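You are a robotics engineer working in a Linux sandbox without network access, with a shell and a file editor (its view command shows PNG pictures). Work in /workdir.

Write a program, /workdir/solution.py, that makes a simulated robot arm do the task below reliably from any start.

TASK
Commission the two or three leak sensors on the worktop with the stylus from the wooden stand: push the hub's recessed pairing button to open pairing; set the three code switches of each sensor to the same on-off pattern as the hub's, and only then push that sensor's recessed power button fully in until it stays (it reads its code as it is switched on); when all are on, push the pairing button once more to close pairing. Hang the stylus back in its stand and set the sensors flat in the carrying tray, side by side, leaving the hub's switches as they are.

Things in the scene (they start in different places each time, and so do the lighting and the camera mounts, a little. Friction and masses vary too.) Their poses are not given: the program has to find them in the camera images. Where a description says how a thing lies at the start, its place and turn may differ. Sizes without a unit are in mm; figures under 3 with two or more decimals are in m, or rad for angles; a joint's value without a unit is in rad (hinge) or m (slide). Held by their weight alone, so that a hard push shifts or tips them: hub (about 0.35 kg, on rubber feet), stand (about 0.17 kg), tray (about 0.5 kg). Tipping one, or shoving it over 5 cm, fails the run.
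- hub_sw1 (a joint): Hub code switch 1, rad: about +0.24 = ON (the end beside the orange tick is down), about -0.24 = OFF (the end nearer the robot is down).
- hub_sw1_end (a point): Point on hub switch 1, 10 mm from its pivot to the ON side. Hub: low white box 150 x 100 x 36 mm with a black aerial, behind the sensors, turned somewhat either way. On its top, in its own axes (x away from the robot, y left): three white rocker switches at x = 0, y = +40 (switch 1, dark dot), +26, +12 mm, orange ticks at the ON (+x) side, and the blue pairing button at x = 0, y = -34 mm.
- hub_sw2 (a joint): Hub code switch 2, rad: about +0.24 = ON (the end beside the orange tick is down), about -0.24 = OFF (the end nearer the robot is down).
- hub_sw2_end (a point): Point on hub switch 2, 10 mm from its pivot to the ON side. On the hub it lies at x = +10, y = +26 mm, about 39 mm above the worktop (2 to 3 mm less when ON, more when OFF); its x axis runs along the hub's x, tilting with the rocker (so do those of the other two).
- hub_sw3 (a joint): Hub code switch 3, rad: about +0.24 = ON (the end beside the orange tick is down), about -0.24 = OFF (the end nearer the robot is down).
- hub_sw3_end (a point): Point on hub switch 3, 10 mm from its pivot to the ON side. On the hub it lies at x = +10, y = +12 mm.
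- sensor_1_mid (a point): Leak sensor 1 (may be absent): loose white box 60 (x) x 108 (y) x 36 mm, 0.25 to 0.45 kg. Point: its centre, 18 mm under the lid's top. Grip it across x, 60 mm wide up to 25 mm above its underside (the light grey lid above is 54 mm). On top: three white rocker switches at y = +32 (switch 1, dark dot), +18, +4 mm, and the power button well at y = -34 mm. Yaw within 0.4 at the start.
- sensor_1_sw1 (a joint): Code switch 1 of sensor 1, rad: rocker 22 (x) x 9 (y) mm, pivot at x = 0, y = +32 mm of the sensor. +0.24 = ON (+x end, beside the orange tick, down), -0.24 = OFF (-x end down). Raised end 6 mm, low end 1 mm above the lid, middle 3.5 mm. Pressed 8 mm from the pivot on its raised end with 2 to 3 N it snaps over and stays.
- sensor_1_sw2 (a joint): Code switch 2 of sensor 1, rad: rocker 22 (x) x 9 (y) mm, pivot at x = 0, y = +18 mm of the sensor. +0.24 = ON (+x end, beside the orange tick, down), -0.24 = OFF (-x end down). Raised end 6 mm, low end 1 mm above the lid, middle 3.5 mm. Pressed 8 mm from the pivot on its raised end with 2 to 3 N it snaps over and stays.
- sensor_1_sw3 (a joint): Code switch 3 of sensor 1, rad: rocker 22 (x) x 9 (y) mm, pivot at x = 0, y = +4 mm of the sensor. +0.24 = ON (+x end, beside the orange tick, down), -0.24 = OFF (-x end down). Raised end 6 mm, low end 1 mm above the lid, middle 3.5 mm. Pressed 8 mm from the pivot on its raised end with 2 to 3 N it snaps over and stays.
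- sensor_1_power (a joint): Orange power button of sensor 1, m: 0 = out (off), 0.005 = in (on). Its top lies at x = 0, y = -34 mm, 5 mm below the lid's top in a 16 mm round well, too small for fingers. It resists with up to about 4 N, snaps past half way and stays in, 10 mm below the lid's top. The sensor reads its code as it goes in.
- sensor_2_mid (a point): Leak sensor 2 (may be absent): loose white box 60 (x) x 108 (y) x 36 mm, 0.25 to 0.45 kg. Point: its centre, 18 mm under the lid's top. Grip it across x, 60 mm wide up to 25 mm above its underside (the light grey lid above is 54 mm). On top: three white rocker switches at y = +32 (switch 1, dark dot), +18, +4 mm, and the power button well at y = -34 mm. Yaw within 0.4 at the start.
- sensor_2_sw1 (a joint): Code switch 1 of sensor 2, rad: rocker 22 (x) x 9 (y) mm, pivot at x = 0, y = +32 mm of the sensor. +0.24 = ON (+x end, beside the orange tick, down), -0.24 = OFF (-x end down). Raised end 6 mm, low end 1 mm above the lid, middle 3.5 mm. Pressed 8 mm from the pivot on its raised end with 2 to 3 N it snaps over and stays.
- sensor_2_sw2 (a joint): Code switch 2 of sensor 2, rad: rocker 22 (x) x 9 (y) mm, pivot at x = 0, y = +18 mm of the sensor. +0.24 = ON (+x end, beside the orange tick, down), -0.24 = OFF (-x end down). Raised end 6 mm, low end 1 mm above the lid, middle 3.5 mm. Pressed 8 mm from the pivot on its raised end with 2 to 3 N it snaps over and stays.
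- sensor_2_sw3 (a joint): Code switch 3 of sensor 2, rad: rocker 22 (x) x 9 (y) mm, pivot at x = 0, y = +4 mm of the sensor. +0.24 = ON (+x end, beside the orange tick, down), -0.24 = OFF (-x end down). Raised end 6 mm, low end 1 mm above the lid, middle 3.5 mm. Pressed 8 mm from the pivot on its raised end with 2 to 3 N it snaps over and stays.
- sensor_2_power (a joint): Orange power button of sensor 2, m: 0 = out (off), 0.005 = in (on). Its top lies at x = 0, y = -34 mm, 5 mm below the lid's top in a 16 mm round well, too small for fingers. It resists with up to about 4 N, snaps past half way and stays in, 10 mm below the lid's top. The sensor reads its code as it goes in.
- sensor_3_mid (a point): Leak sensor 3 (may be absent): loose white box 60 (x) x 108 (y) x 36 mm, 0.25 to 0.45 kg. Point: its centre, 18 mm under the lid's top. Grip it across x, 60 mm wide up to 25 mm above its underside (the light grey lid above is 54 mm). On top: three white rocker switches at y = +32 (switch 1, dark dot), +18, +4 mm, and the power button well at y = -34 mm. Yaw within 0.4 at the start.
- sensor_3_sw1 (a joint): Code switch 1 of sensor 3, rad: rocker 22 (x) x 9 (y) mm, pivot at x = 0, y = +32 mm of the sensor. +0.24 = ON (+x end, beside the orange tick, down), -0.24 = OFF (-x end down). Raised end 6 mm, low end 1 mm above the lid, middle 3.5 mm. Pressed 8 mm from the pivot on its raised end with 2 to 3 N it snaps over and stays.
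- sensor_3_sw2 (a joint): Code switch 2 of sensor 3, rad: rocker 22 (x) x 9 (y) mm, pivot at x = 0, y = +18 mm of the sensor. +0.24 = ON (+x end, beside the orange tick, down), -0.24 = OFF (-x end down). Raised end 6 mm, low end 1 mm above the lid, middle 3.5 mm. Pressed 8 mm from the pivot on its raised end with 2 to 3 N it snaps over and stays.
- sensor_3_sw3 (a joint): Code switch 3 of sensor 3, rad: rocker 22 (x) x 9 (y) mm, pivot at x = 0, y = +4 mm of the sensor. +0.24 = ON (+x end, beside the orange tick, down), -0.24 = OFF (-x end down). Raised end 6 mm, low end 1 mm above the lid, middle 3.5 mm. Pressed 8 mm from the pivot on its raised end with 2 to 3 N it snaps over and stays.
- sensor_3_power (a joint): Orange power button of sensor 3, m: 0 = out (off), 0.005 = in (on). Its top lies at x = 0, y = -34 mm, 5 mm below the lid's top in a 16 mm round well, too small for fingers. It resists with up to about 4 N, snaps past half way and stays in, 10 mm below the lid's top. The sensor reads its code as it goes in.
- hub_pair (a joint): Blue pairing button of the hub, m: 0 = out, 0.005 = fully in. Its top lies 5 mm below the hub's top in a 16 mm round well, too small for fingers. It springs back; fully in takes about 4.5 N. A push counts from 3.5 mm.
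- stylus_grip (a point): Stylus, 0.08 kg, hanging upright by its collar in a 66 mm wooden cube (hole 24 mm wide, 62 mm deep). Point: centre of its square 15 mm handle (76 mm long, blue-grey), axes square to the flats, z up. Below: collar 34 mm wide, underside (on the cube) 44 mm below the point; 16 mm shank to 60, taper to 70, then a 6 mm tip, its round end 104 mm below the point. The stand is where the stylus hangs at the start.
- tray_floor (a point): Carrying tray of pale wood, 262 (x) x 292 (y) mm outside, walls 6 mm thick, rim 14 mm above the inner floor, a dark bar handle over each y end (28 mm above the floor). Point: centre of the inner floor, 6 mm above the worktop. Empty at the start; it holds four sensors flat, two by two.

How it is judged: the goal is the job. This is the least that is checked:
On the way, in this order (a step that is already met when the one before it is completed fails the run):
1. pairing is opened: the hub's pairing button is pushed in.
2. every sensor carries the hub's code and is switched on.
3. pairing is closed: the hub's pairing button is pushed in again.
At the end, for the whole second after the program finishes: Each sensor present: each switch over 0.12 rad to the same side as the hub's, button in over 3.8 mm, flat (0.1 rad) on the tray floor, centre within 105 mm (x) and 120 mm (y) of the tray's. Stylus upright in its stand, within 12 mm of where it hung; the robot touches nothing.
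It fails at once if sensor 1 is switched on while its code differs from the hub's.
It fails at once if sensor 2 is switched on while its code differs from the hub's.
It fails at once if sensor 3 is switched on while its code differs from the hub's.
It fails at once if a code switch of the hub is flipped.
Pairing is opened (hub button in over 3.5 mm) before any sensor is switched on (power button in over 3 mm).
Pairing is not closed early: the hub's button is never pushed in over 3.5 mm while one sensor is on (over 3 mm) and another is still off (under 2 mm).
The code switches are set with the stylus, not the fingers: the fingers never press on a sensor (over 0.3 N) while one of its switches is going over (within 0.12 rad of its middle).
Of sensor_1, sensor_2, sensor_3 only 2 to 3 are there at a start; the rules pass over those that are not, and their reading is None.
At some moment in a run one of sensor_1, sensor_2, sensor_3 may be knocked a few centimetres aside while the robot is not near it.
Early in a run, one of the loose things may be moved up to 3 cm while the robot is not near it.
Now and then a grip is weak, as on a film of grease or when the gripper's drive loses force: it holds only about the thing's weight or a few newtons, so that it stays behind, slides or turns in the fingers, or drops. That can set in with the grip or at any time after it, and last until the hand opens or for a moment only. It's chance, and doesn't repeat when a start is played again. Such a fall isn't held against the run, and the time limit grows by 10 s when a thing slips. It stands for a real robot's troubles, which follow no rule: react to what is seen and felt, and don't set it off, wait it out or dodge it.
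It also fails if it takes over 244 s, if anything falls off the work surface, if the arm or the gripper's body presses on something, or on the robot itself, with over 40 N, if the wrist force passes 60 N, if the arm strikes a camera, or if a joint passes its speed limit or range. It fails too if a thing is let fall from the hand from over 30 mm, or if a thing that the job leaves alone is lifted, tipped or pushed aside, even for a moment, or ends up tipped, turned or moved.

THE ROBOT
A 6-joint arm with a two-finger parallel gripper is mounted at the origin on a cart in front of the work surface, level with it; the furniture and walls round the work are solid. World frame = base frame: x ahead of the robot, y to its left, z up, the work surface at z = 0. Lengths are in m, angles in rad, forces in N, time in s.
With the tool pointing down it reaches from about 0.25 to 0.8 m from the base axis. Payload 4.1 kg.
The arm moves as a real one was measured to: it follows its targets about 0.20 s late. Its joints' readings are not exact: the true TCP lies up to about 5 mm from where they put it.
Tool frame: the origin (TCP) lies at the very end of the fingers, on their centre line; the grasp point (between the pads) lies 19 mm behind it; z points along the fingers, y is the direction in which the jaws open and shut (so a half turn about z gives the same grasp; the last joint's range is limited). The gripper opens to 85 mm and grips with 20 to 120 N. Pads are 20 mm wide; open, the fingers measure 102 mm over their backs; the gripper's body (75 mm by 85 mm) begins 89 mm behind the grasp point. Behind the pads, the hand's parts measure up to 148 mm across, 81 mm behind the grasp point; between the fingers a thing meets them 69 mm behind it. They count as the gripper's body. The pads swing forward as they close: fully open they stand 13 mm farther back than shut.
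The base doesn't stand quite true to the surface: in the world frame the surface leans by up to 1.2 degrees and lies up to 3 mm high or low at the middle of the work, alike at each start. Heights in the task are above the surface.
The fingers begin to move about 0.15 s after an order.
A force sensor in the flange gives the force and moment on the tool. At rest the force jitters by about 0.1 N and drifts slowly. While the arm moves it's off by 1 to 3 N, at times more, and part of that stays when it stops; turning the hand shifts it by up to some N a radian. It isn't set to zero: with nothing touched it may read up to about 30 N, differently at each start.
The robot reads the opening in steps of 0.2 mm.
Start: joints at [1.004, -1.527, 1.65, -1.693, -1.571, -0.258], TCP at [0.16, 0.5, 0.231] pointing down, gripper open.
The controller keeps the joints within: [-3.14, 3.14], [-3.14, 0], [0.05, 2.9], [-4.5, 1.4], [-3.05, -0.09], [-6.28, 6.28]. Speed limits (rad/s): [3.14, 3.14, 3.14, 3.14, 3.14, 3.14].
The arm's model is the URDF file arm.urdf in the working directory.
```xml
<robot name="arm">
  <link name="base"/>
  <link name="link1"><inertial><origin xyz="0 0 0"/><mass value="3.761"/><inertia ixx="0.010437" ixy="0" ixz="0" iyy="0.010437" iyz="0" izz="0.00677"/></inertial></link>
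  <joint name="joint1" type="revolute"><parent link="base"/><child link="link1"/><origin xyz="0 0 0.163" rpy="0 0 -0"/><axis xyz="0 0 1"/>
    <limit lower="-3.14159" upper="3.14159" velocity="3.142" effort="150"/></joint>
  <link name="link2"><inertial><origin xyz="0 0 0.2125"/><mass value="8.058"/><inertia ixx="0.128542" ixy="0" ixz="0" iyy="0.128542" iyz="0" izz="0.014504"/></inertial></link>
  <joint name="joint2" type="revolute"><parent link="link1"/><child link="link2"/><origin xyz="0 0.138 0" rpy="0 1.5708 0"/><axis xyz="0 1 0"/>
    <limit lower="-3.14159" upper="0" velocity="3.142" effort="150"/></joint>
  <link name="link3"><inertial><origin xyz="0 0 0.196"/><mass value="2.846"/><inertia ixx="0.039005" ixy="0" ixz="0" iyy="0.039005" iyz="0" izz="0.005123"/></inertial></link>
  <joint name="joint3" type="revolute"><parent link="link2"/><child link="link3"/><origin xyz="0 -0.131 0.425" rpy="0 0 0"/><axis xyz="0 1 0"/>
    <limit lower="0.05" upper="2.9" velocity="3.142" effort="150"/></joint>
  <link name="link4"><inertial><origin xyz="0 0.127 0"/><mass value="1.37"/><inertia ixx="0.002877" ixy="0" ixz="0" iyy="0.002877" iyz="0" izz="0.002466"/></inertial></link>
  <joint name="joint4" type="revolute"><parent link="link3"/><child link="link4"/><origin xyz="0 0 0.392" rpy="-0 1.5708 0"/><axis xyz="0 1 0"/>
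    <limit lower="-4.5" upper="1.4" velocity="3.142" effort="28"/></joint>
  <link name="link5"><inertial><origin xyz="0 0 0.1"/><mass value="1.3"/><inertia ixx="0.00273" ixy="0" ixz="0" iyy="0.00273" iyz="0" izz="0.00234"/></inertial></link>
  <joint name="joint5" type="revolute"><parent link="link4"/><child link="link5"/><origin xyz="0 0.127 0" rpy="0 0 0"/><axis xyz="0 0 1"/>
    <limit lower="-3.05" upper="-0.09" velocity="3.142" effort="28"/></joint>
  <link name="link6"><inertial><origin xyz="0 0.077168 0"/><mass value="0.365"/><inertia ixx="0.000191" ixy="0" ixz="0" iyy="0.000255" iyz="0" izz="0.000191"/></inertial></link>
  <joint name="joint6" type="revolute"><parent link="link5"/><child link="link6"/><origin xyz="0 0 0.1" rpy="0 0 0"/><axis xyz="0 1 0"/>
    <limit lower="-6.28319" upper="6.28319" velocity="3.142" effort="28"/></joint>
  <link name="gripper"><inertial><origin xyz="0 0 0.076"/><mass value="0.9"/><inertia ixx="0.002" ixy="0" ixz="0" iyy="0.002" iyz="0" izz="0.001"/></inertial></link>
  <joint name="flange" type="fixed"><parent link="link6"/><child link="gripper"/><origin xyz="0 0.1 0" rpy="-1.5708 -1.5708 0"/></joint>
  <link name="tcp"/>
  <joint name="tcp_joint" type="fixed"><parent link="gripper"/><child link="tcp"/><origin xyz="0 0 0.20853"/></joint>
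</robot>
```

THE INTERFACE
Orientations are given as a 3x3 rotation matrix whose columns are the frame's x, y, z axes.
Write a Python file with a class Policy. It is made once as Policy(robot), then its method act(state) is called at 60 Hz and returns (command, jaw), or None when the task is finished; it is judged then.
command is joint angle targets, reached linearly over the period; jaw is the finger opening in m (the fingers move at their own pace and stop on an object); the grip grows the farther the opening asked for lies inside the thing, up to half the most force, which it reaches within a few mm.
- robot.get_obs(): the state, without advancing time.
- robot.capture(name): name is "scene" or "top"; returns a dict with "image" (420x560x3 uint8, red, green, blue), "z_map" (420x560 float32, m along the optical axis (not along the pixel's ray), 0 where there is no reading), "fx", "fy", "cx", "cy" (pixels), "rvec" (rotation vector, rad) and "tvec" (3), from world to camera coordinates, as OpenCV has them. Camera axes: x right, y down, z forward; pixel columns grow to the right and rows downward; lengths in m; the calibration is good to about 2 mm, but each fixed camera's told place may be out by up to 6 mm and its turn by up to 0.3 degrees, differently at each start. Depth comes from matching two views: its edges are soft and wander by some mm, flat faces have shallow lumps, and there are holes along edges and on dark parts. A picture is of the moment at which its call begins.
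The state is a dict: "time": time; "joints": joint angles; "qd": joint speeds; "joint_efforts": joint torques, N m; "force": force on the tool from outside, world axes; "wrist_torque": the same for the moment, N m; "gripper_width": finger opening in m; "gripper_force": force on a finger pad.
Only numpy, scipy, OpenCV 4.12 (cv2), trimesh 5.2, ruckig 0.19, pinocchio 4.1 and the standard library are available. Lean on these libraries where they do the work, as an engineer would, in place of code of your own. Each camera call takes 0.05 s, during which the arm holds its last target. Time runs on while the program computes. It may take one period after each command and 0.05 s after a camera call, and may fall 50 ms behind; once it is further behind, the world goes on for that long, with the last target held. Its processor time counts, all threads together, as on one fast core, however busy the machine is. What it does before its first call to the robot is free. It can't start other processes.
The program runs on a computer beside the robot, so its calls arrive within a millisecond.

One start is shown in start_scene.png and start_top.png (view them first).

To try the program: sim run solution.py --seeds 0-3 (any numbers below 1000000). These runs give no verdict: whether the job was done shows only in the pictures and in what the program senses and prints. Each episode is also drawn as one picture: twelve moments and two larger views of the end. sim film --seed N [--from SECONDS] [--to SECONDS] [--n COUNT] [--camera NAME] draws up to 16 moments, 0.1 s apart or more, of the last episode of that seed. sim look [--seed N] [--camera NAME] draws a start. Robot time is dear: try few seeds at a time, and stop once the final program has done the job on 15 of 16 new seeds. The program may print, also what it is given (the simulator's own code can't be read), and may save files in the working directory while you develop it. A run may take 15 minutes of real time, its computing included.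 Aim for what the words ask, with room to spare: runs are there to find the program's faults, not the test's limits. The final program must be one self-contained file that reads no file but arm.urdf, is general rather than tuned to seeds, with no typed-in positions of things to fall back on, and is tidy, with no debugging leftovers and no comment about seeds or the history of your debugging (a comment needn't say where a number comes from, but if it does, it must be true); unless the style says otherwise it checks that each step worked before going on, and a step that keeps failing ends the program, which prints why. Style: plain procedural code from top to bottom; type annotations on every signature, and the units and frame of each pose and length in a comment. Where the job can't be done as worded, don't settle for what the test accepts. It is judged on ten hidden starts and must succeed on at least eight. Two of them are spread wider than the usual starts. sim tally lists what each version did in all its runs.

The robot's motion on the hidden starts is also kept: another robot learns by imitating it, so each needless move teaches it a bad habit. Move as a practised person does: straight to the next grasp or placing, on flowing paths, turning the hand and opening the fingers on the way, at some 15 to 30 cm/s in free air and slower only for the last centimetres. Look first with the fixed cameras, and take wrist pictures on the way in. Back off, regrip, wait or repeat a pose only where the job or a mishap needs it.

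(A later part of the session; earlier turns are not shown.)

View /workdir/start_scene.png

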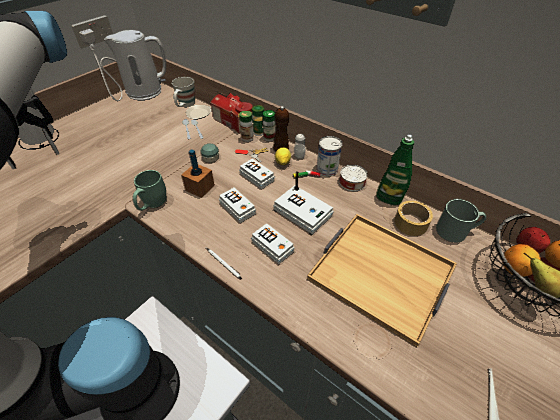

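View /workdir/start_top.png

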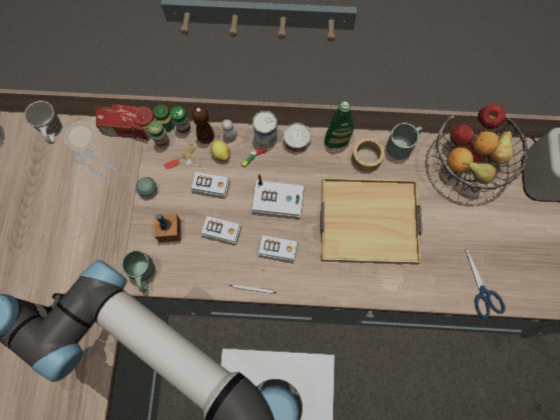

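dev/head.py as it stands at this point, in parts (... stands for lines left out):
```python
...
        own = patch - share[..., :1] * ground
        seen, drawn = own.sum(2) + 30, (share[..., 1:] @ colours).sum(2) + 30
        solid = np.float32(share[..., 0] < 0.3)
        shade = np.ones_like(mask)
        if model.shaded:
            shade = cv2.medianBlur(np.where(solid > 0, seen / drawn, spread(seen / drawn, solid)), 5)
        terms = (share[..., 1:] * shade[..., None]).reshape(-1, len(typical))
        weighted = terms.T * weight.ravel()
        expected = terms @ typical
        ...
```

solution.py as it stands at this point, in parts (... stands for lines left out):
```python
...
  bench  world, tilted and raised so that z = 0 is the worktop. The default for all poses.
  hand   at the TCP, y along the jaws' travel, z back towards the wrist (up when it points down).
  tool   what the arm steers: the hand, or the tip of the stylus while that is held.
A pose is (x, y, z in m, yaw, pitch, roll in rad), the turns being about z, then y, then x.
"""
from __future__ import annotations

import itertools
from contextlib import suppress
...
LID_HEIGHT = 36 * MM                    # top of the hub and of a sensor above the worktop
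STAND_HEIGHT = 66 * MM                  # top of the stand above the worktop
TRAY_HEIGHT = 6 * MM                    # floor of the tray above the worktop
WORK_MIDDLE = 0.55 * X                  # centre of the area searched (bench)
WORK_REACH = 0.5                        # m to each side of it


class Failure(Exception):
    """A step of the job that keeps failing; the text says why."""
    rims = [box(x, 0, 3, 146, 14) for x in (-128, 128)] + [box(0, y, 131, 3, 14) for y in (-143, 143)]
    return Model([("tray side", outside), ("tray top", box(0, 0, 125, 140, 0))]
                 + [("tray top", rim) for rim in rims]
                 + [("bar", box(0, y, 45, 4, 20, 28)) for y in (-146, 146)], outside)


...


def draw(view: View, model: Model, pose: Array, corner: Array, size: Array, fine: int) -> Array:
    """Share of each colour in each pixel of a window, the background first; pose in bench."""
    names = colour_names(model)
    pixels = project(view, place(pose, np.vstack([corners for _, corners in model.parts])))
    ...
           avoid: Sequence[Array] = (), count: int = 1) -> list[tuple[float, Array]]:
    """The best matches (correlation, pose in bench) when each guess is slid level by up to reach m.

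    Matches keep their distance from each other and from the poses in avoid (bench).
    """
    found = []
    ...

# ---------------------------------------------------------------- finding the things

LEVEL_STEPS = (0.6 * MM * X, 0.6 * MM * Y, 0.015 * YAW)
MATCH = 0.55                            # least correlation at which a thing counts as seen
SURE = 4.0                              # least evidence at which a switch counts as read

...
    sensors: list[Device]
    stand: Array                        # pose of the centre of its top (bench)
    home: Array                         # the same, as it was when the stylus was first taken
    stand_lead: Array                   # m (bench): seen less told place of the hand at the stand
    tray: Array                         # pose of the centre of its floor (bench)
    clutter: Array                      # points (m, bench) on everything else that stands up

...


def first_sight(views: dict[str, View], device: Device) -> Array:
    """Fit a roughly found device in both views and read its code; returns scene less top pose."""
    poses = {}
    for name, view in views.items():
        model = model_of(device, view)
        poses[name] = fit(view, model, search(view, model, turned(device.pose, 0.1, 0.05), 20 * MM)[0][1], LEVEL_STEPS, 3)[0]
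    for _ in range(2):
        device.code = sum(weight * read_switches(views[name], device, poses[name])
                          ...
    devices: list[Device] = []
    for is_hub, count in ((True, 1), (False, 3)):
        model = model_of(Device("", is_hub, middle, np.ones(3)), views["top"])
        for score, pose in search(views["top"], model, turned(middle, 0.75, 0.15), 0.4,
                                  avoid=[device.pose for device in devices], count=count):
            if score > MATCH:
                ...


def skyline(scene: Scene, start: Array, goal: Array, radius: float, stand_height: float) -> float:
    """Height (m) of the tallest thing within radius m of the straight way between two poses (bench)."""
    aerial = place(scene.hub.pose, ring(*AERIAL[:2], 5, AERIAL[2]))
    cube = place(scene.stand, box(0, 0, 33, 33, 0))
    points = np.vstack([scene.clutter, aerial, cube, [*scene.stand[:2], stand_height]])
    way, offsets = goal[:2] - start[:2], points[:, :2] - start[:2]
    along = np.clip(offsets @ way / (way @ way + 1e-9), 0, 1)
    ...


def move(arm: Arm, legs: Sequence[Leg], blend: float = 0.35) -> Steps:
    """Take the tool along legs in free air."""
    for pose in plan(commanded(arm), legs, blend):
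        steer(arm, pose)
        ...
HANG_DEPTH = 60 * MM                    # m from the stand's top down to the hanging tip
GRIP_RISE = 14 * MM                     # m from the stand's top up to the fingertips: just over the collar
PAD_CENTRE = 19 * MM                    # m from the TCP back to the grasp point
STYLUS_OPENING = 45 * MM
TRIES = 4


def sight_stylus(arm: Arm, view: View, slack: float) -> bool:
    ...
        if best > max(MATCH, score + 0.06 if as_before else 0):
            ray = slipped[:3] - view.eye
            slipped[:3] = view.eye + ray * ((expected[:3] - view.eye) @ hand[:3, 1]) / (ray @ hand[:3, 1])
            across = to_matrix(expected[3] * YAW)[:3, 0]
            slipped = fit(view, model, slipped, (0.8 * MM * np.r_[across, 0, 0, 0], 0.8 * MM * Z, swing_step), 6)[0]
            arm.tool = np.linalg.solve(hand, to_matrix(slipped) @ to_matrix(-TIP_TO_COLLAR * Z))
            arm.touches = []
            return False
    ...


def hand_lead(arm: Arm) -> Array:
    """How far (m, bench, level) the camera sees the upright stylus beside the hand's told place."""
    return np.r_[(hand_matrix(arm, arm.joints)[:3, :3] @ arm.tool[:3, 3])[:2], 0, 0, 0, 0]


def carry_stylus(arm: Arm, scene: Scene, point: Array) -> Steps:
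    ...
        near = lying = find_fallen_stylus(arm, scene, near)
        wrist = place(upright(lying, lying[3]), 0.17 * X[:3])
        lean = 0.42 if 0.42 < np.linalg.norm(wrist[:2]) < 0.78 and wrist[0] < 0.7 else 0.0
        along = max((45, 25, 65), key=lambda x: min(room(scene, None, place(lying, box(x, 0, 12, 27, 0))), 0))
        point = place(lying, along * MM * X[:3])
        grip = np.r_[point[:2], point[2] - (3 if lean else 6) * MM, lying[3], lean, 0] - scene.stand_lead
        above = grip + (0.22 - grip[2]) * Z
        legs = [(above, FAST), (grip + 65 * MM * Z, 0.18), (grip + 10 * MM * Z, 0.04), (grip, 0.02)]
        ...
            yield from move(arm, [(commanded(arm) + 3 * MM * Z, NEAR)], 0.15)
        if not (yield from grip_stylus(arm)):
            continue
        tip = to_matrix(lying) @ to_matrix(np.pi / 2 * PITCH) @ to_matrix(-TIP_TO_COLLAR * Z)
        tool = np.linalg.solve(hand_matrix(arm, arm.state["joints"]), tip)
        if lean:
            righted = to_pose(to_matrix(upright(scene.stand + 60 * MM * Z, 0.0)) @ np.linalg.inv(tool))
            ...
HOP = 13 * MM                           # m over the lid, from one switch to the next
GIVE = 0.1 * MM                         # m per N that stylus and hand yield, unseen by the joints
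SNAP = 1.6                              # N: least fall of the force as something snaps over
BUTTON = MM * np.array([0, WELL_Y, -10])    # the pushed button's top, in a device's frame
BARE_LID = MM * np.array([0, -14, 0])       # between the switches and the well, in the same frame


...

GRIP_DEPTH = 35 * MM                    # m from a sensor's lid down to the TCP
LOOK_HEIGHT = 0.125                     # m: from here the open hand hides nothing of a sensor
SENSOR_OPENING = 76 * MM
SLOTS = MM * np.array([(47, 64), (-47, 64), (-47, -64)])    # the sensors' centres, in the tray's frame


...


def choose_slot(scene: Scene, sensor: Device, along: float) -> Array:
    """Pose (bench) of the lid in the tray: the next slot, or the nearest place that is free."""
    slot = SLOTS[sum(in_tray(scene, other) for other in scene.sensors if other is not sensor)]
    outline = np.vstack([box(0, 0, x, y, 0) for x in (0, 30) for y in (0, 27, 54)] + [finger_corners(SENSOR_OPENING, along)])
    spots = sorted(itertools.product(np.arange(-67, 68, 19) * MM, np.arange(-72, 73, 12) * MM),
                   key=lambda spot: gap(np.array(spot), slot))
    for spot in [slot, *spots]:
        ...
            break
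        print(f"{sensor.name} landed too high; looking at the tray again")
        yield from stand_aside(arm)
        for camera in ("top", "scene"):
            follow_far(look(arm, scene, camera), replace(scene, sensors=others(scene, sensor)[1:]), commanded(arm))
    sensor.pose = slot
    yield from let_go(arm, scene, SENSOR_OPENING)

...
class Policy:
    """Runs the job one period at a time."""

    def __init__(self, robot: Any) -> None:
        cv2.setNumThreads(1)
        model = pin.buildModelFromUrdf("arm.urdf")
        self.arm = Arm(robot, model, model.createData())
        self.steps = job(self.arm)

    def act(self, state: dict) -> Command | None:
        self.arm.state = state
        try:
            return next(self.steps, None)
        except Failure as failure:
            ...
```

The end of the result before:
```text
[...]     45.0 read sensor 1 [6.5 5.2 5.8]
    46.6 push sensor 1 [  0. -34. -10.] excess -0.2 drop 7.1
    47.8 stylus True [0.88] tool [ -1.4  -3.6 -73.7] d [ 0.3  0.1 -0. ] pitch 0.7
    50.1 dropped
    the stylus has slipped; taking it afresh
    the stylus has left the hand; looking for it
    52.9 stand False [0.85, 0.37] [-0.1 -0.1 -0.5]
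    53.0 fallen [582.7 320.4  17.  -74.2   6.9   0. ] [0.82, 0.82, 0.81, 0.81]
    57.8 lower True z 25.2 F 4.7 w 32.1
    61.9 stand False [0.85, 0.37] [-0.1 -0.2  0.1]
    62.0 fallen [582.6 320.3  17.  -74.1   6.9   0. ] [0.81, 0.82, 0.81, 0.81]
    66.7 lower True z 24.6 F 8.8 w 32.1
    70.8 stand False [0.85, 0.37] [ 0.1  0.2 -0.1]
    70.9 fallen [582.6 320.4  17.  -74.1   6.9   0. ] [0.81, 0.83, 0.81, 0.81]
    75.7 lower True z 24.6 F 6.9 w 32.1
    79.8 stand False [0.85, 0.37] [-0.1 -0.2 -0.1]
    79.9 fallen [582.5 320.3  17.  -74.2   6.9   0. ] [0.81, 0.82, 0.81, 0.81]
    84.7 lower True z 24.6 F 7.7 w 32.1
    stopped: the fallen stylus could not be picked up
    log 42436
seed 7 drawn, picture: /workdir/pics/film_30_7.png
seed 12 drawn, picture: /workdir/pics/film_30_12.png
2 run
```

View /workdir/pics/film_30_12.png

```bash
cd /workdir && sim film --seed 7 --from 10.5 --to 13.5 --n 8; du -sh data; ls -la data | tail -30
```

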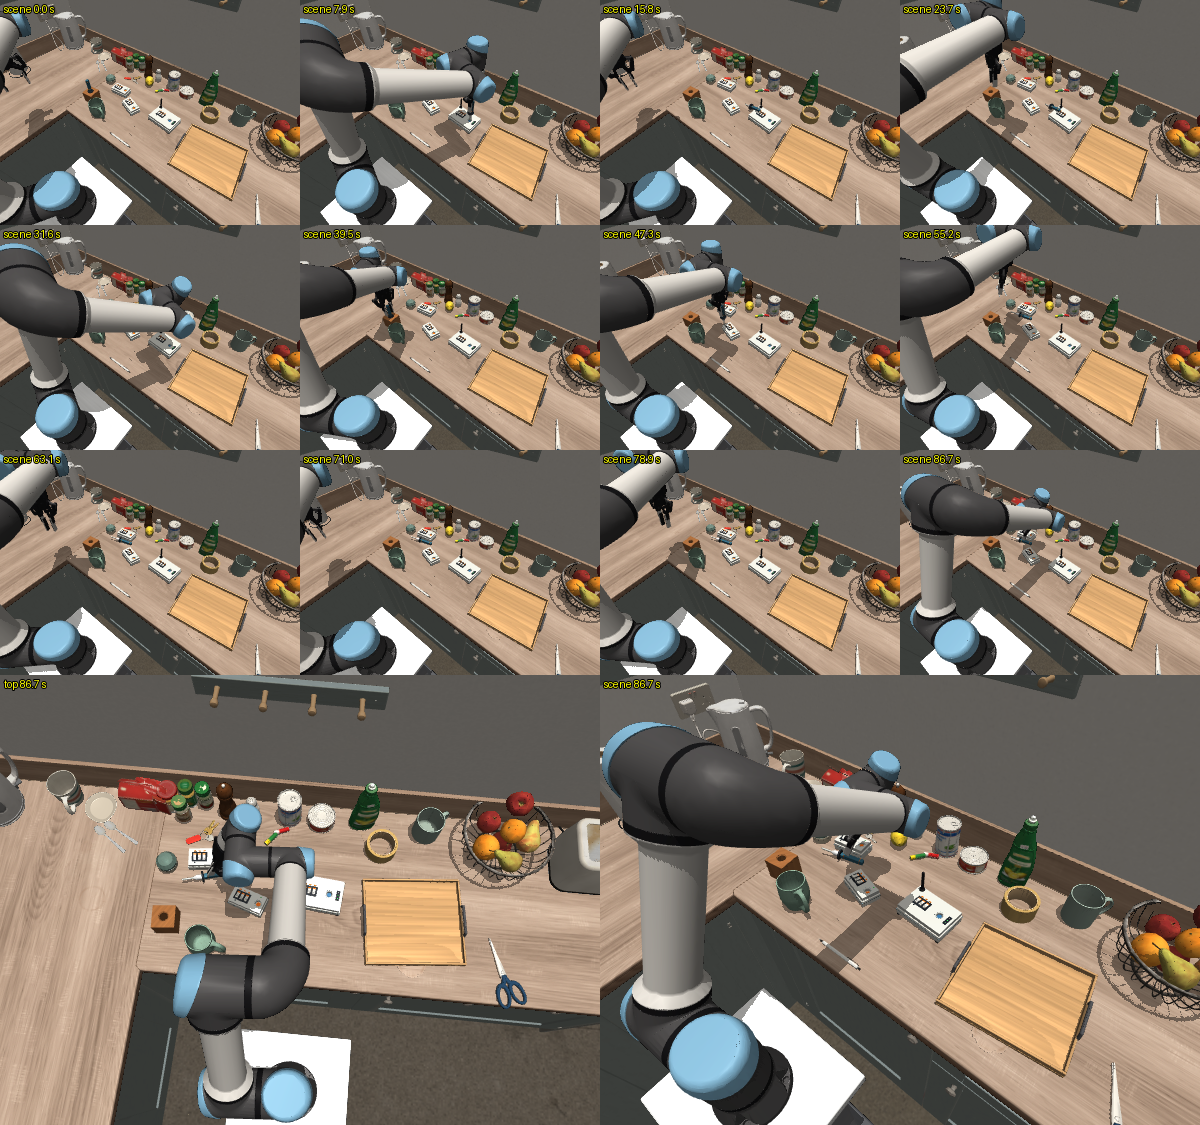

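```text
picture: /workdir/pics/part_4_7.png
877M	data
-rw-r--r-- 1 agent agent      616 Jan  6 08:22 G.pkl
-rw-r--r-- 1 agent agent      683 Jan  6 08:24 G2.pkl
-rw-r--r-- 1 agent agent     6468 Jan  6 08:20 coarse.pkl
-rw-r--r-- 1 agent agent 26910469 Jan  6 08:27 e1_1544_4826.pkl
-rw-r--r-- 1 agent agent 26905382 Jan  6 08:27 e1_1545_1347.pkl
-rw-r--r-- 1 agent agent 19760615 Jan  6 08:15 g0.pkl
-rw-r--r-- 1 agent agent 19760615 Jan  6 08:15 g1.pkl
-rw-r--r-- 1 agent agent 19760615 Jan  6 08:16 g10.pkl
-rw-r--r-- 1 agent agent 19760615 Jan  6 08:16 g11.pkl
-rw-r--r-- 1 agent agent 19760615 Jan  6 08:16 g2.pkl
-rw-r--r-- 1 agent agent 19760615 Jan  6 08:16 g3.pkl
-rw-r--r-- 1 agent agent 19760615 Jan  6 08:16 g4.pkl
-rw-r--r-- 1 agent agent 19760615 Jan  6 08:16 g5.pkl
-rw-r--r-- 1 agent agent 19760615 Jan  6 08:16 g6.pkl
-rw-r--r-- 1 agent agent 19760615 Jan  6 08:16 g7.pkl
-rw-r--r-- 1 agent agent 19760615 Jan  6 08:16 g8.pkl
-rw-r--r-- 1 agent agent 19760615 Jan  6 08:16 g9.pkl
-rw-r--r-- 1 agent agent 67751592 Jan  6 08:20 inst.pkl
-rw-r--r-- 1 agent agent 67759578 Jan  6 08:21 inst2.pkl
-rw-r--r-- 1 agent agent 39538525 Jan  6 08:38 lab.pkl
-rw-r--r-- 1 agent agent 39509781 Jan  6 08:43 r24219.pkl
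-rw-r--r-- 1 agent agent 67108864 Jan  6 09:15 r35953.pkl
-rw-r--r-- 1 agent agent 56676933 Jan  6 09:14 r42436.pkl
-rw-r--r-- 1 agent agent 39385933 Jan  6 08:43 r44498.pkl
-rw-r--r-- 1 agent agent 27306340 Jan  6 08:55 r64555.pkl
-rw-r--r-- 1 agent agent 47703953 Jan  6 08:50 r65979.pkl
-rw-r--r-- 1 agent agent 49307590 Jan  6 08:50 r77663.pkl
-rw-r--r-- 1 agent agent 52644909 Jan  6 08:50 r89507.pkl
-rw-r--r-- 1 agent agent 34109065 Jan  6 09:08 r91243.pkl
-rw-r--r-- 1 agent agent 39427619 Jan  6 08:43 r99826.pkl
```

```bash
cd /workdir && rm -f data/inst*.pkl data/e1_*.pkl data/r35953.pkl && python - <<'E'
s=open('solution.py').read()
def rep(a,b,n=1):
    global s
    assert s.count(a)==n,(a,s.count(a))
    s=s.replace(a,b)
rep('''    """How far (m, bench, level) the camera sees the upright stylus beside the hand's told place."""
    return np.r_[(hand_matrix(arm, arm.joints)[:3, :3] @ arm.tool[:3, 3])[:2], 0, 0, 0, 0]
''','''    """Seen less told place of the hand (m, bench), along the jaws, which centre the stylus."""
    return np.r_[hand_matrix(arm, arm.joints)[:2, 1] * arm.tool[1, 3], 0, 0, 0, 0]
''')
rep('''        along = max((45, 25, 65), key=lambda x: min(room(scene, None, place(lying, box(x, 0, 12, 27, 0))), 0))
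        point = place(lying, along * MM * X[:3])
''','''        spot = max(itertools.product((45, 25, 65), (0, -6, 6)),     # mm, the lying stylus's frame
                   key=lambda spot: min(room(scene, None, place(lying, box(*spot, 12, 27, 0))), 0))
        point = place(lying, MM * np.r_[spot, 0])
''')
rep('''        tip = to_matrix(lying) @ to_matrix(np.pi / 2 * PITCH) @ to_matrix(-TIP_TO_COLLAR * Z)
''','''        tip = to_matrix(lying) @ to_matrix(spot[1] * MM * Y - TIP_TO_COLLAR * X + np.pi / 2 * PITCH)
''')
open('solution.py','w').write(s)
E
awk 'length>110{print FILENAME":"FNR": "length}' solution.py | wc -l; awk 'length>120{print FNR": "length}' solution.py; cat dev/t8.py; python -m pyflakes solution.py 2>&1 | head
```

```text
21
374: 123
456: 125
460: 121
500: 122
740: 123
1118: 125
import sys; sys.path.insert(0,'.')
from solution import *
import time
from common import load
cv2.setNumThreads(1); np.set_printoptions(precision=3,suppress=True,linewidth=200)
for k in range(12):
    d=load(k); shots={n:d[n][0] for n in('scene','top')}; t=time.time()
    B=find_bench([make_view(n,s,np.eye(4)) for n,s in shots.items()]); s=survey(shots,B)
    print(k,round(time.time()-t,2),s.stand[:4],s.tray[:4],[x.code.round(0) for x in [s.hub,*s.sensors]])
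```

```bash
cd /workdir && awk 'length>108{print FNR": "$0}' solution.py
```

```text
247:     share = cv2.GaussianBlur(np.float32(counts.reshape(size[1], size[0], -1)) / fine ** 2, (5, 5), view.blur)
299:         scores = cv2.matchTemplate(features(from_above(view, centre, half + reach, cell).image, model.shaded),
323:     rows, columns = np.ix_(*(np.clip(corner[axis] + np.arange(size[axis]), 0, view.depth.shape[1 - axis] - 1)
361:         shade = shadow(own, share[..., 1:] @ colours, share[..., 0] < 0.3) if model.shaded else np.ones_like(mask)
372:             changes = [draw(view, model, pose + step, corner, size, 6) - draw(view, model, pose - step, corner, size, 6)
374:             slopes = np.array([(root * (shade[..., None] * (change[..., 1:] @ colours) + change[..., :1] * ground)).ravel()
398:     lead: Array = field(default_factory=lambda: np.zeros(6))    # m (bench): seen less told place of the hand here
434:     return device_model(device.is_hub, device.code > 0 if code is None else code, device.button_depth, sight)
456:         poses[name] = fit(view, model, search(view, model, turned(device.pose, 0.1, 0.05), 20 * MM)[0][1], LEVEL_STEPS, 3)[0]
460:         poses = {name: fit(view, model_of(device, view), poses[name], LEVEL_STEPS, 1)[0] for name, view in views.items()}
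468:     rough = search(view, model, turned(WORK_MIDDLE + height * Z, span, span / 3), WORK_REACH, 6 * MM, count=4)
469:     score, pose = max((search(view, model, turned(pose, span, span / 8), 30 * MM, 4 * MM)[0] for _, pose in rough),
486:                 devices.append(Device("the hub" if is_hub else f"sensor {len(devices)}", is_hub, pose, np.ones(3)))
494:     from_top = fit(top, model, find_anywhere(top, model, STAND_HEIGHT, np.pi / 4, "stand"), LEVEL_STEPS, 4)[0]
500:     return Scene(benches, devices[0], devices[1:], stand, stand, (stand - from_top) * (X + Y) / 2, tray, points[standing])
657:         times.append(times[-1] + max(np.linalg.norm(change[:3]) / speed, np.abs(change[3:]).max() / TURN_RATE, 1e-6))
740:         score, pose = search(view, replace(tray_model(), shaded=False), turned(scene.tray, 0.15, 0.05), 48 * MM, 4 * MM)[0]
781:             slipped = fit(view, model, slipped, (0.8 * MM * np.r_[across, 0, 0, 0], 0.8 * MM * Z, swing_step), 6)[0]
806:         arm.tool[2, 3] = np.linalg.solve(terms.T @ terms + np.diag([0.01, 0.01, 0]), terms.T @ touches[:, 2])[2]
807:     yield from move(arm, over(commanded(arm), goal, skyline(scene, start, goal, 30 * MM, STAND_HEIGHT) + 15 * MM))
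975: def push(arm: Arm, device: Device, point: Array, clear: float, limit: float = FIRM, speed: float = CREEP) -> Steps:
1059:             excess, fall = yield from push(arm, sensor, rocker_end(sensor, index, wanted[index] > 0), 8 * MM)
1066:         sensor.code = np.clip(sensor.code, -1.6 * SURE, 1.6 * SURE) + read_switches(view, sensor, sensor.pose)
1111:              for opening in (SENSOR_OPENING, 68 * MM) for along in MM * np.array([0, -12, 12, -24, 24, -36, 36])]
1118:     outline = np.vstack([box(0, 0, x, y, 0) for x in (0, 30) for y in (0, 27, 54)] + [finger_corners(SENSOR_OPENING, along)])
1165:         legs = over(start, goal + 42 * MM * Z, height) + [(goal + 7 * MM * Z, NEAR), (goal - 20 * MM * Z, 0.02)]
1174:             follow_far(look(arm, scene, camera), replace(scene, sensors=others(scene, sensor)[1:]), commanded(arm))
1195:             rise = lid - LID_HEIGHT if lid > LID_HEIGHT + 20 * MM else TRAY_HEIGHT * over_tray(scene, sensor.pose)
1208:             sensor = min(waiting, key=lambda sensor: (choose_grip(scene, sensor)[0] < 3 * MM, gap(sensor.pose, here)))
```

```bash
cd /workdir && cp solution.py dev/before_tidy.py && python - <<'E'
s=open('solution.py').read()
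def rep(a,b,n=1):
    global s
    assert s.count(a)==n,(a,s.count(a))
    s=s.replace(a,b)
rep('''    share = cv2.GaussianBlur(np.float32(counts.reshape(size[1], size[0], -1)) / fine ** 2, (5, 5), view.blur)
''','''    share = np.float32(counts.reshape(size[1], size[0], -1)) / fine ** 2
    share = cv2.GaussianBlur(share, (5, 5), view.blur)
''')
rep('''    """Share of each colour in each pixel of a window, the background first; pose in bench."""''',
'''    """Share of each colour in each pixel of a window, the background first.

    pose: bench. corner and size: the window, in pixels. fine: samples along a pixel's side.
    """''')
rep('''        scores = cv2.matchTemplate(features(from_above(view, centre, half + reach, cell).image, model.shaded),
                                   features(template, model.shaded), cv2.TM_CCOEFF_NORMED)
''','''        area = from_above(view, centre, half + reach, cell).image
        scores = cv2.matchTemplate(features(area, model.shaded), features(template, model.shaded),
                                   cv2.TM_CCOEFF_NORMED)
''')
rep('''    Matches keep their distance from each other and from the poses in avoid (bench).''',
'''    cell: m per pixel. Matches keep their distance from each other and from the poses in avoid (bench).''')
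rep('''    rows, columns = np.ix_(*(np.clip(corner[axis] + np.arange(size[axis]), 0, view.depth.shape[1 - axis] - 1)
                             for axis in (1, 0)))
''','''    rows = np.clip(corner[1] + np.arange(size[1]), 0, view.depth.shape[0] - 1)[:, None]
    columns = np.clip(corner[0] + np.arange(size[0]), 0, view.depth.shape[1] - 1)
''')
rep('''        shade = shadow(own, share[..., 1:] @ colours, share[..., 0] < 0.3) if model.shaded else np.ones_like(mask)
''','''        shade = np.ones_like(mask)
        if model.shaded:
            shade = shadow(own, share[..., 1:] @ colours, share[..., 0] < 0.3)
''')
rep('''            changes = [draw(view, model, pose + step, corner, size, 6) - draw(view, model, pose - step, corner, size, 6)
                       for step in steps]
            slopes = np.array([(root * (shade[..., None] * (change[..., 1:] @ colours) + change[..., :1] * ground)).ravel()
                               for change in changes]) / (2 * scale)
''','''            changes = np.array([draw(view, model, pose + step, corner, size, 6)
                                - draw(view, model, pose - step, corner, size, 6) for step in steps])
            slopes = shade[..., None] * (changes[..., 1:] @ colours) + changes[..., :1] * ground
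            slopes = (root * slopes).reshape(len(steps), -1) / (2 * scale)
''')
rep('''LEVEL_STEPS = (0.6 * MM * X, 0.6 * MM * Y, 0.015 * YAW)
''','''LEVEL_STEPS = (0.6 * MM * X, 0.6 * MM * Y, 0.015 * YAW)     # pose changes (bench) that a fit tries
''')
rep('''    lead: Array = field(default_factory=lambda: np.zeros(6))    # m (bench): seen less told place of the hand here
''','''    lead: Array = field(default_factory=lambda: np.zeros(6))    # m (bench): hand_lead at this place
''')
rep('''    stand_lead: Array                   # m (bench): seen less told place of the hand at the stand
''','''    stand_lead: Array                   # m (bench): hand_lead at the stand
''')
rep('''    return device_model(device.is_hub, device.code > 0 if code is None else code, device.button_depth, sight)
''','''    code = device.code > 0 if code is None else code
    return device_model(device.is_hub, code, device.button_depth, sight)
''')
rep('''returns scene less top pose."""''','''returns their difference.

    The difference is the pose (bench) in the scene view less that in the top view.
    """''')
rep('''        poses[name] = fit(view, model, search(view, model, turned(device.pose, 0.1, 0.05), 20 * MM)[0][1], LEVEL_STEPS, 3)[0]
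''','''        rough = search(view, model, turned(device.pose, 0.1, 0.05), 20 * MM)[0][1]
        poses[name] = fit(view, model, rough, LEVEL_STEPS, 3)[0]
''')
rep('''        poses = {name: fit(view, model_of(device, view), poses[name], LEVEL_STEPS, 1)[0] for name, view in views.items()}
''','''        for name, view in views.items():
            poses[name] = fit(view, model_of(device, view), poses[name], LEVEL_STEPS, 1)[0]
''')
rep('''    rough = search(view, model, turned(WORK_MIDDLE + height * Z, span, span / 3), WORK_REACH, 6 * MM, count=4)
    score, pose = max((search(view, model, turned(pose, span, span / 8), 30 * MM, 4 * MM)[0] for _, pose in rough),
                      key=lambda match: match[0])
''','''    guesses = turned(WORK_MIDDLE + height * Z, span, span / 3)
    matches = [search(view, model, turned(rough, span, span / 8), 30 * MM, 4 * MM)[0]
               for _, rough in search(view, model, guesses, WORK_REACH, 6 * MM, count=4)]
    score, pose = max(matches, key=lambda match: match[0])
''')
rep('''turned(middle, 0.75, 0.15), 0.4,''','''turned(middle, 0.75, 0.15), 0.45,''')
rep('''                devices.append(Device("the hub" if is_hub else f"sensor {len(devices)}", is_hub, pose, np.ones(3)))
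''','''                name = "the hub" if is_hub else f"sensor {len(devices)}"
                devices.append(Device(name, is_hub, pose, np.ones(3)))
''')
rep('''    from_top = fit(top, model, find_anywhere(top, model, STAND_HEIGHT, np.pi / 4, "stand"), LEVEL_STEPS, 4)[0]
''','''    rough = find_anywhere(top, model, STAND_HEIGHT, np.pi / 4, "stand")
    from_top = fit(top, model, rough, LEVEL_STEPS, 4)[0]
''')
rep('''    return Scene(benches, devices[0], devices[1:], stand, stand, (stand - from_top) * (X + Y) / 2, tray, points[standing])
''','''    return Scene(benches, hub=devices[0], sensors=devices[1:], stand=stand, home=stand,
                 stand_lead=(stand - from_top) * (X + Y) / 2, tray=tray, clutter=points[standing])
''')
rep('''        times.append(times[-1] + max(np.linalg.norm(change[:3]) / speed, np.abs(change[3:]).max() / TURN_RATE, 1e-6))
''','''        duration = max(np.linalg.norm(change[:3]) / speed, np.abs(change[3:]).max() / TURN_RATE, 1e-6)
        times.append(times[-1] + duration)
''')
rep('''        score, pose = search(view, replace(tray_model(), shaded=False), turned(scene.tray, 0.15, 0.05), 48 * MM, 4 * MM)[0]
''','''        score, pose = search(view, tray_model(), turned(scene.tray, 0.15, 0.05), 48 * MM, 4 * MM)[0]
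''')
rep('''for y in (-146, 146)], outside)''','''for y in (-146, 146)], outside, shaded=False)''')
rep('''            across = to_matrix(expected[3] * YAW)[:3, 0]
            slipped = fit(view, model, slipped, (0.8 * MM * np.r_[across, 0, 0, 0], 0.8 * MM * Z, swing_step), 6)[0]
''','''            across = np.cos(expected[3]) * X + np.sin(expected[3]) * Y
            slipped = fit(view, model, slipped, (0.8 * MM * across, 0.8 * MM * Z, swing_step), 6)[0]
''')
rep('''        arm.tool[2, 3] = np.linalg.solve(terms.T @ terms + np.diag([0.01, 0.01, 0]), terms.T @ touches[:, 2])[2]
    yield from move(arm, over(commanded(arm), goal, skyline(scene, start, goal, 30 * MM, STAND_HEIGHT) + 15 * MM))
''','''        plane = np.linalg.solve(terms.T @ terms + np.diag([0.01, 0.01, 0]), terms.T @ touches[:, 2])
        arm.tool[2, 3] = plane[2]
    height = skyline(scene, start, goal, 30 * MM, STAND_HEIGHT) + 15 * MM
    yield from move(arm, over(commanded(arm), goal, height))
''')
rep('''def push(arm: Arm, device: Device, point: Array, clear: float, limit: float = FIRM, speed: float = CREEP) -> Steps:
    """Push the tip straight down at a point (m, the device's frame) until it meets limit N.
''','''def push(arm: Arm, device: Device, point: Array, clear: float,
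         limit: float = FIRM, speed: float = CREEP) -> Steps:
    """Push the tip straight down at a point (m, the device's frame), at speed m/s, until it meets limit N.
''')
rep('''            excess, fall = yield from push(arm, sensor, rocker_end(sensor, index, wanted[index] > 0), 8 * MM)
''','''            point = rocker_end(sensor, index, wanted[index] > 0)
            excess, fall = yield from push(arm, sensor, point, 8 * MM)
''')
rep('''        sensor.code = np.clip(sensor.code, -1.6 * SURE, 1.6 * SURE) + read_switches(view, sensor, sensor.pose)
''','''        believed = np.clip(sensor.code, -1.6 * SURE, 1.6 * SURE)
        sensor.code = believed + read_switches(view, sensor, sensor.pose)
''')
rep('''             for opening in (SENSOR_OPENING, 68 * MM) for along in MM * np.array([0, -12, 12, -24, 24, -36, 36])]
''','''             for opening in (SENSOR_OPENING, 68 * MM)
             for along in MM * np.array([0, -12, 12, -24, 24, -36, 36])]
''')
rep('''    outline = np.vstack([box(0, 0, x, y, 0) for x in (0, 30) for y in (0, 27, 54)] + [finger_corners(SENSOR_OPENING, along)])
''','''    outline = np.vstack([box(0, 0, x, y, 0) for x in (0, 30) for y in (0, 27, 54)]
                        + [finger_corners(SENSOR_OPENING, along)])
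''')
rep('''    """Pose (bench) of the lid in the tray: the next slot, or the nearest place that is free."""''',
'''    """Pose (bench) of the lid in the tray: the next slot, or the nearest place that is free.

    along: m, the fingers' place along the sensor.
    """''')
rep('''        legs = over(start, goal + 42 * MM * Z, height) + [(goal + 7 * MM * Z, NEAR), (goal - 20 * MM * Z, 0.02)]
''','''        legs = over(start, goal + 42 * MM * Z, height)
        legs += [(goal + 7 * MM * Z, NEAR), (goal - 20 * MM * Z, 0.02)]
''')
rep('''        for camera in ("top", "scene"):
            follow_far(look(arm, scene, camera), replace(scene, sensors=others(scene, sensor)[1:]), commanded(arm))
''','''        on_worktop = replace(scene, sensors=[other for other in scene.sensors if other is not sensor])
        for camera in ("top", "scene"):
            follow_far(look(arm, scene, camera), on_worktop, arm.rest)
''')
rep('''            rise = lid - LID_HEIGHT if lid > LID_HEIGHT + 20 * MM else TRAY_HEIGHT * over_tray(scene, sensor.pose)
''','''            rise = lid - LID_HEIGHT
            if rise < 20 * MM:          # it does not lie on top of another
                rise = TRAY_HEIGHT * over_tray(scene, sensor.pose)
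''')
rep('''            sensor = min(waiting, key=lambda sensor: (choose_grip(scene, sensor)[0] < 3 * MM, gap(sensor.pose, here)))
''','''            free = [sensor for sensor in waiting if choose_grip(scene, sensor)[0] >= 3 * MM]
            sensor = min(free or waiting, key=lambda sensor: gap(sensor.pose, here))
''')
rep('''STYLUS_OPENING = 45 * MM
TRIES = 4
''','''STYLUS_OPENING = 45 * MM                # m between the open fingers
''')
rep('''WORK_REACH = 0.5                        # m to each side of it
''','''WORK_REACH = 0.5                        # m to each side of it
TRIES = 4                               # of a step, before the program gives up
''')
rep('''SENSOR_OPENING = 76 * MM
''','''SENSOR_OPENING = 76 * MM                # m between the open fingers
''')
rep('''# the sensors' centres, in the tray's frame''','''# m, the sensors' centres in the tray's frame''')
rep('''    """Height (m) of the tallest thing within radius m of the straight way between two poses (bench)."""''',
'''    """Height (m) of the tallest thing within radius m of the straight way between two poses (bench).

    stand_height: m, of the stand with whatever hangs in it.
    """''')
rep('''    """Take the tool along legs in free air."""''','''    """Take the tool along legs in free air, rounding their corners over blend s."""''')
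rep('''    def __init__(self, robot: Any) -> None:
''','''    def __init__(self, robot: Any) -> None:
        """Load the arm's model; the job starts with the first call of act."""
''')
rep('''    def act(self, state: dict) -> Command | None:
''','''    def act(self, state: dict) -> Command | None:
        """The command for this period, or None when the job is done or has to stop."""
''')
rep('''A pose is (x, y, z in m, yaw, pitch, roll in rad), the turns being about z, then y, then x.
''','''A pose is (x, y, z in m, yaw, pitch, roll in rad), the turns being about z, then y, then x.

The file runs from geometry through vision and motion to the job itself, at the bottom.
''')
rep("'''","'''",0)
rep('''# m (bench): hand_lead at this place''','''# m (bench): hand_lead at this device''')
rep('''# m (bench): hand_lead at the stand''','''# m (bench): hand_lead at the stand''')
rep('''# centre of the area searched (bench)''','''# m (bench), centre of the area searched''')
rep('''# the pushed button's top, in a device's frame''','''# m, the pushed button's top in a device's frame''')
rep('''# between the switches and the well, in the same frame''','''# m, between switches and well in the same frame''')
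open('solution.py','w').write(s)
E
awk 'length>108{print FNR": "$0}' solution.py; python dev/t8.py
python - <<'E'
import ast
src=open('/workdir/solution.py').read(); t=ast.parse(src)
names=[n.id for n in ast.walk(t) if isinstance(n,ast.Name) and isinstance(n.ctx,ast.Load)]
for n in t.body:
    ids=[n.name] if isinstance(n,(ast.FunctionDef,ast.ClassDef)) else [x.id for tg in getattr(n,'targets',[]) for x in ast.walk(tg) if isinstance(x,ast.Name)]
    for i in ids:
        if i not in names: print('unused',i)
for f in ast.walk(t):
    if isinstance(f,ast.FunctionDef):
        args=f.args.args+([f.args.vararg] if f.args.vararg else [])
        if f.returns is None or any(a.annotation is None and a.arg!='self' for a in args): print('annot',f.name)
        used={n.id for n in ast.walk(f) if isinstance(n,ast.Name) and isinstance(n.ctx,ast.Load)}
        for a in args:
            if a.arg not in used: print('unused arg',f.name,a.arg)
        for n in ast.walk(f):
            if isinstance(n,ast.Name) and isinstance(n.ctx,ast.Store) and n.id not in used and n.id!='_': print('unused var',f.name,n.id)
import re
for c in re.findall(r'"([a-z ]+)": \(\d',src):
    if src.count(f'"{c}"')<2: print('colour',c)
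E
```

```text
0 1.6 [ 0.466  0.418  0.066 -0.024] [ 0.49  -0.368  0.006 -0.05 ] [array([-12.,  11.,  11.]), array([ 13., -16.,  13.]), array([-15., -19., -14.]), array([ 15., -16., -17.])]
1 1.13 [ 0.507  0.406  0.066 -0.176] [ 0.532 -0.308  0.006 -0.   ] [array([12.,  8., 10.]), array([ 12., -16., -18.]), array([-12., -11.,  12.])]
2 1.03 [0.471 0.321 0.066 0.066] [ 0.486 -0.28   0.006 -0.083] [array([-12.,  11.,  14.]), array([ 14., -15., -15.]), array([ 15., -16.,  13.]), array([ 20., -18.,  16.])]
3 1.13 [0.456 0.337 0.066 1.35 ] [ 0.442 -0.338  0.006 -0.05 ] [array([11.,  9., 11.]), array([-15., -14.,  11.]), array([ 14., -16.,  12.]), array([ 13., -12.,  12.])]
4 1.25 [0.455 0.403 0.066 0.427] [ 0.488 -0.332  0.006 -0.   ] [array([14., 10., 12.]), array([ -9., -11.,  -9.]), array([-12., -13.,   9.]), array([ 11., -13., -13.])]
5 1.15 [0.455 0.329 0.066 0.414] [ 0.44  -0.254  0.006  0.05 ] [array([-10.,  11.,  -4.]), array([ 15., -11.,  10.]), array([-10., -16., -14.]), array([ 11., -17., -16.])]
6 1.12 [ 0.474  0.385  0.066 -0.345] [ 0.502 -0.32   0.006  0.05 ] [array([ 9.,  9., -9.]), array([ 9., -9.,  7.]), array([ 10., -15., -14.]), array([  9., -12., -15.])]
7 0.94 [0.467 0.374 0.066 0.324] [ 0.478 -0.332  0.006 -0.   ] [array([-10.,  10., -11.]), array([ 12., -10., -13.]), array([ 13., -13.,  14.])]
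8 1.24 [0.513 0.398 0.066 0.193] [ 0.502 -0.332  0.006  0.05 ] [array([-6., 10.,  8.]), array([  9., -12.,  -9.]), array([-13., -17.,  11.]), array([ 12., -10.,  10.])]
9 1.24 [0.457 0.386 0.066 0.36 ] [ 0.532 -0.308  0.006  0.05 ] [array([-12.,  13., -11.]), array([-10., -13.,  12.]), array([ 14., -14.,  16.])]
10 1.41 [ 0.484  0.377  0.066 -0.129] [ 0.488 -0.308  0.006 -0.083] [array([-14.,   9., -12.]), array([-12., -17.,  12.]), array([-12., -15.,   9.]), array([ 10., -13., -13.])]
11 1.24 [ 0.492  0.363  0.066 -0.052] [ 0.442 -0.304  0.006 -0.05 ] [array([10.,  6., 10.]), array([-11., -10., -12.]), array([ 17., -13., -11.]), array([-11., -17.,  17.])]
unused Policy
```

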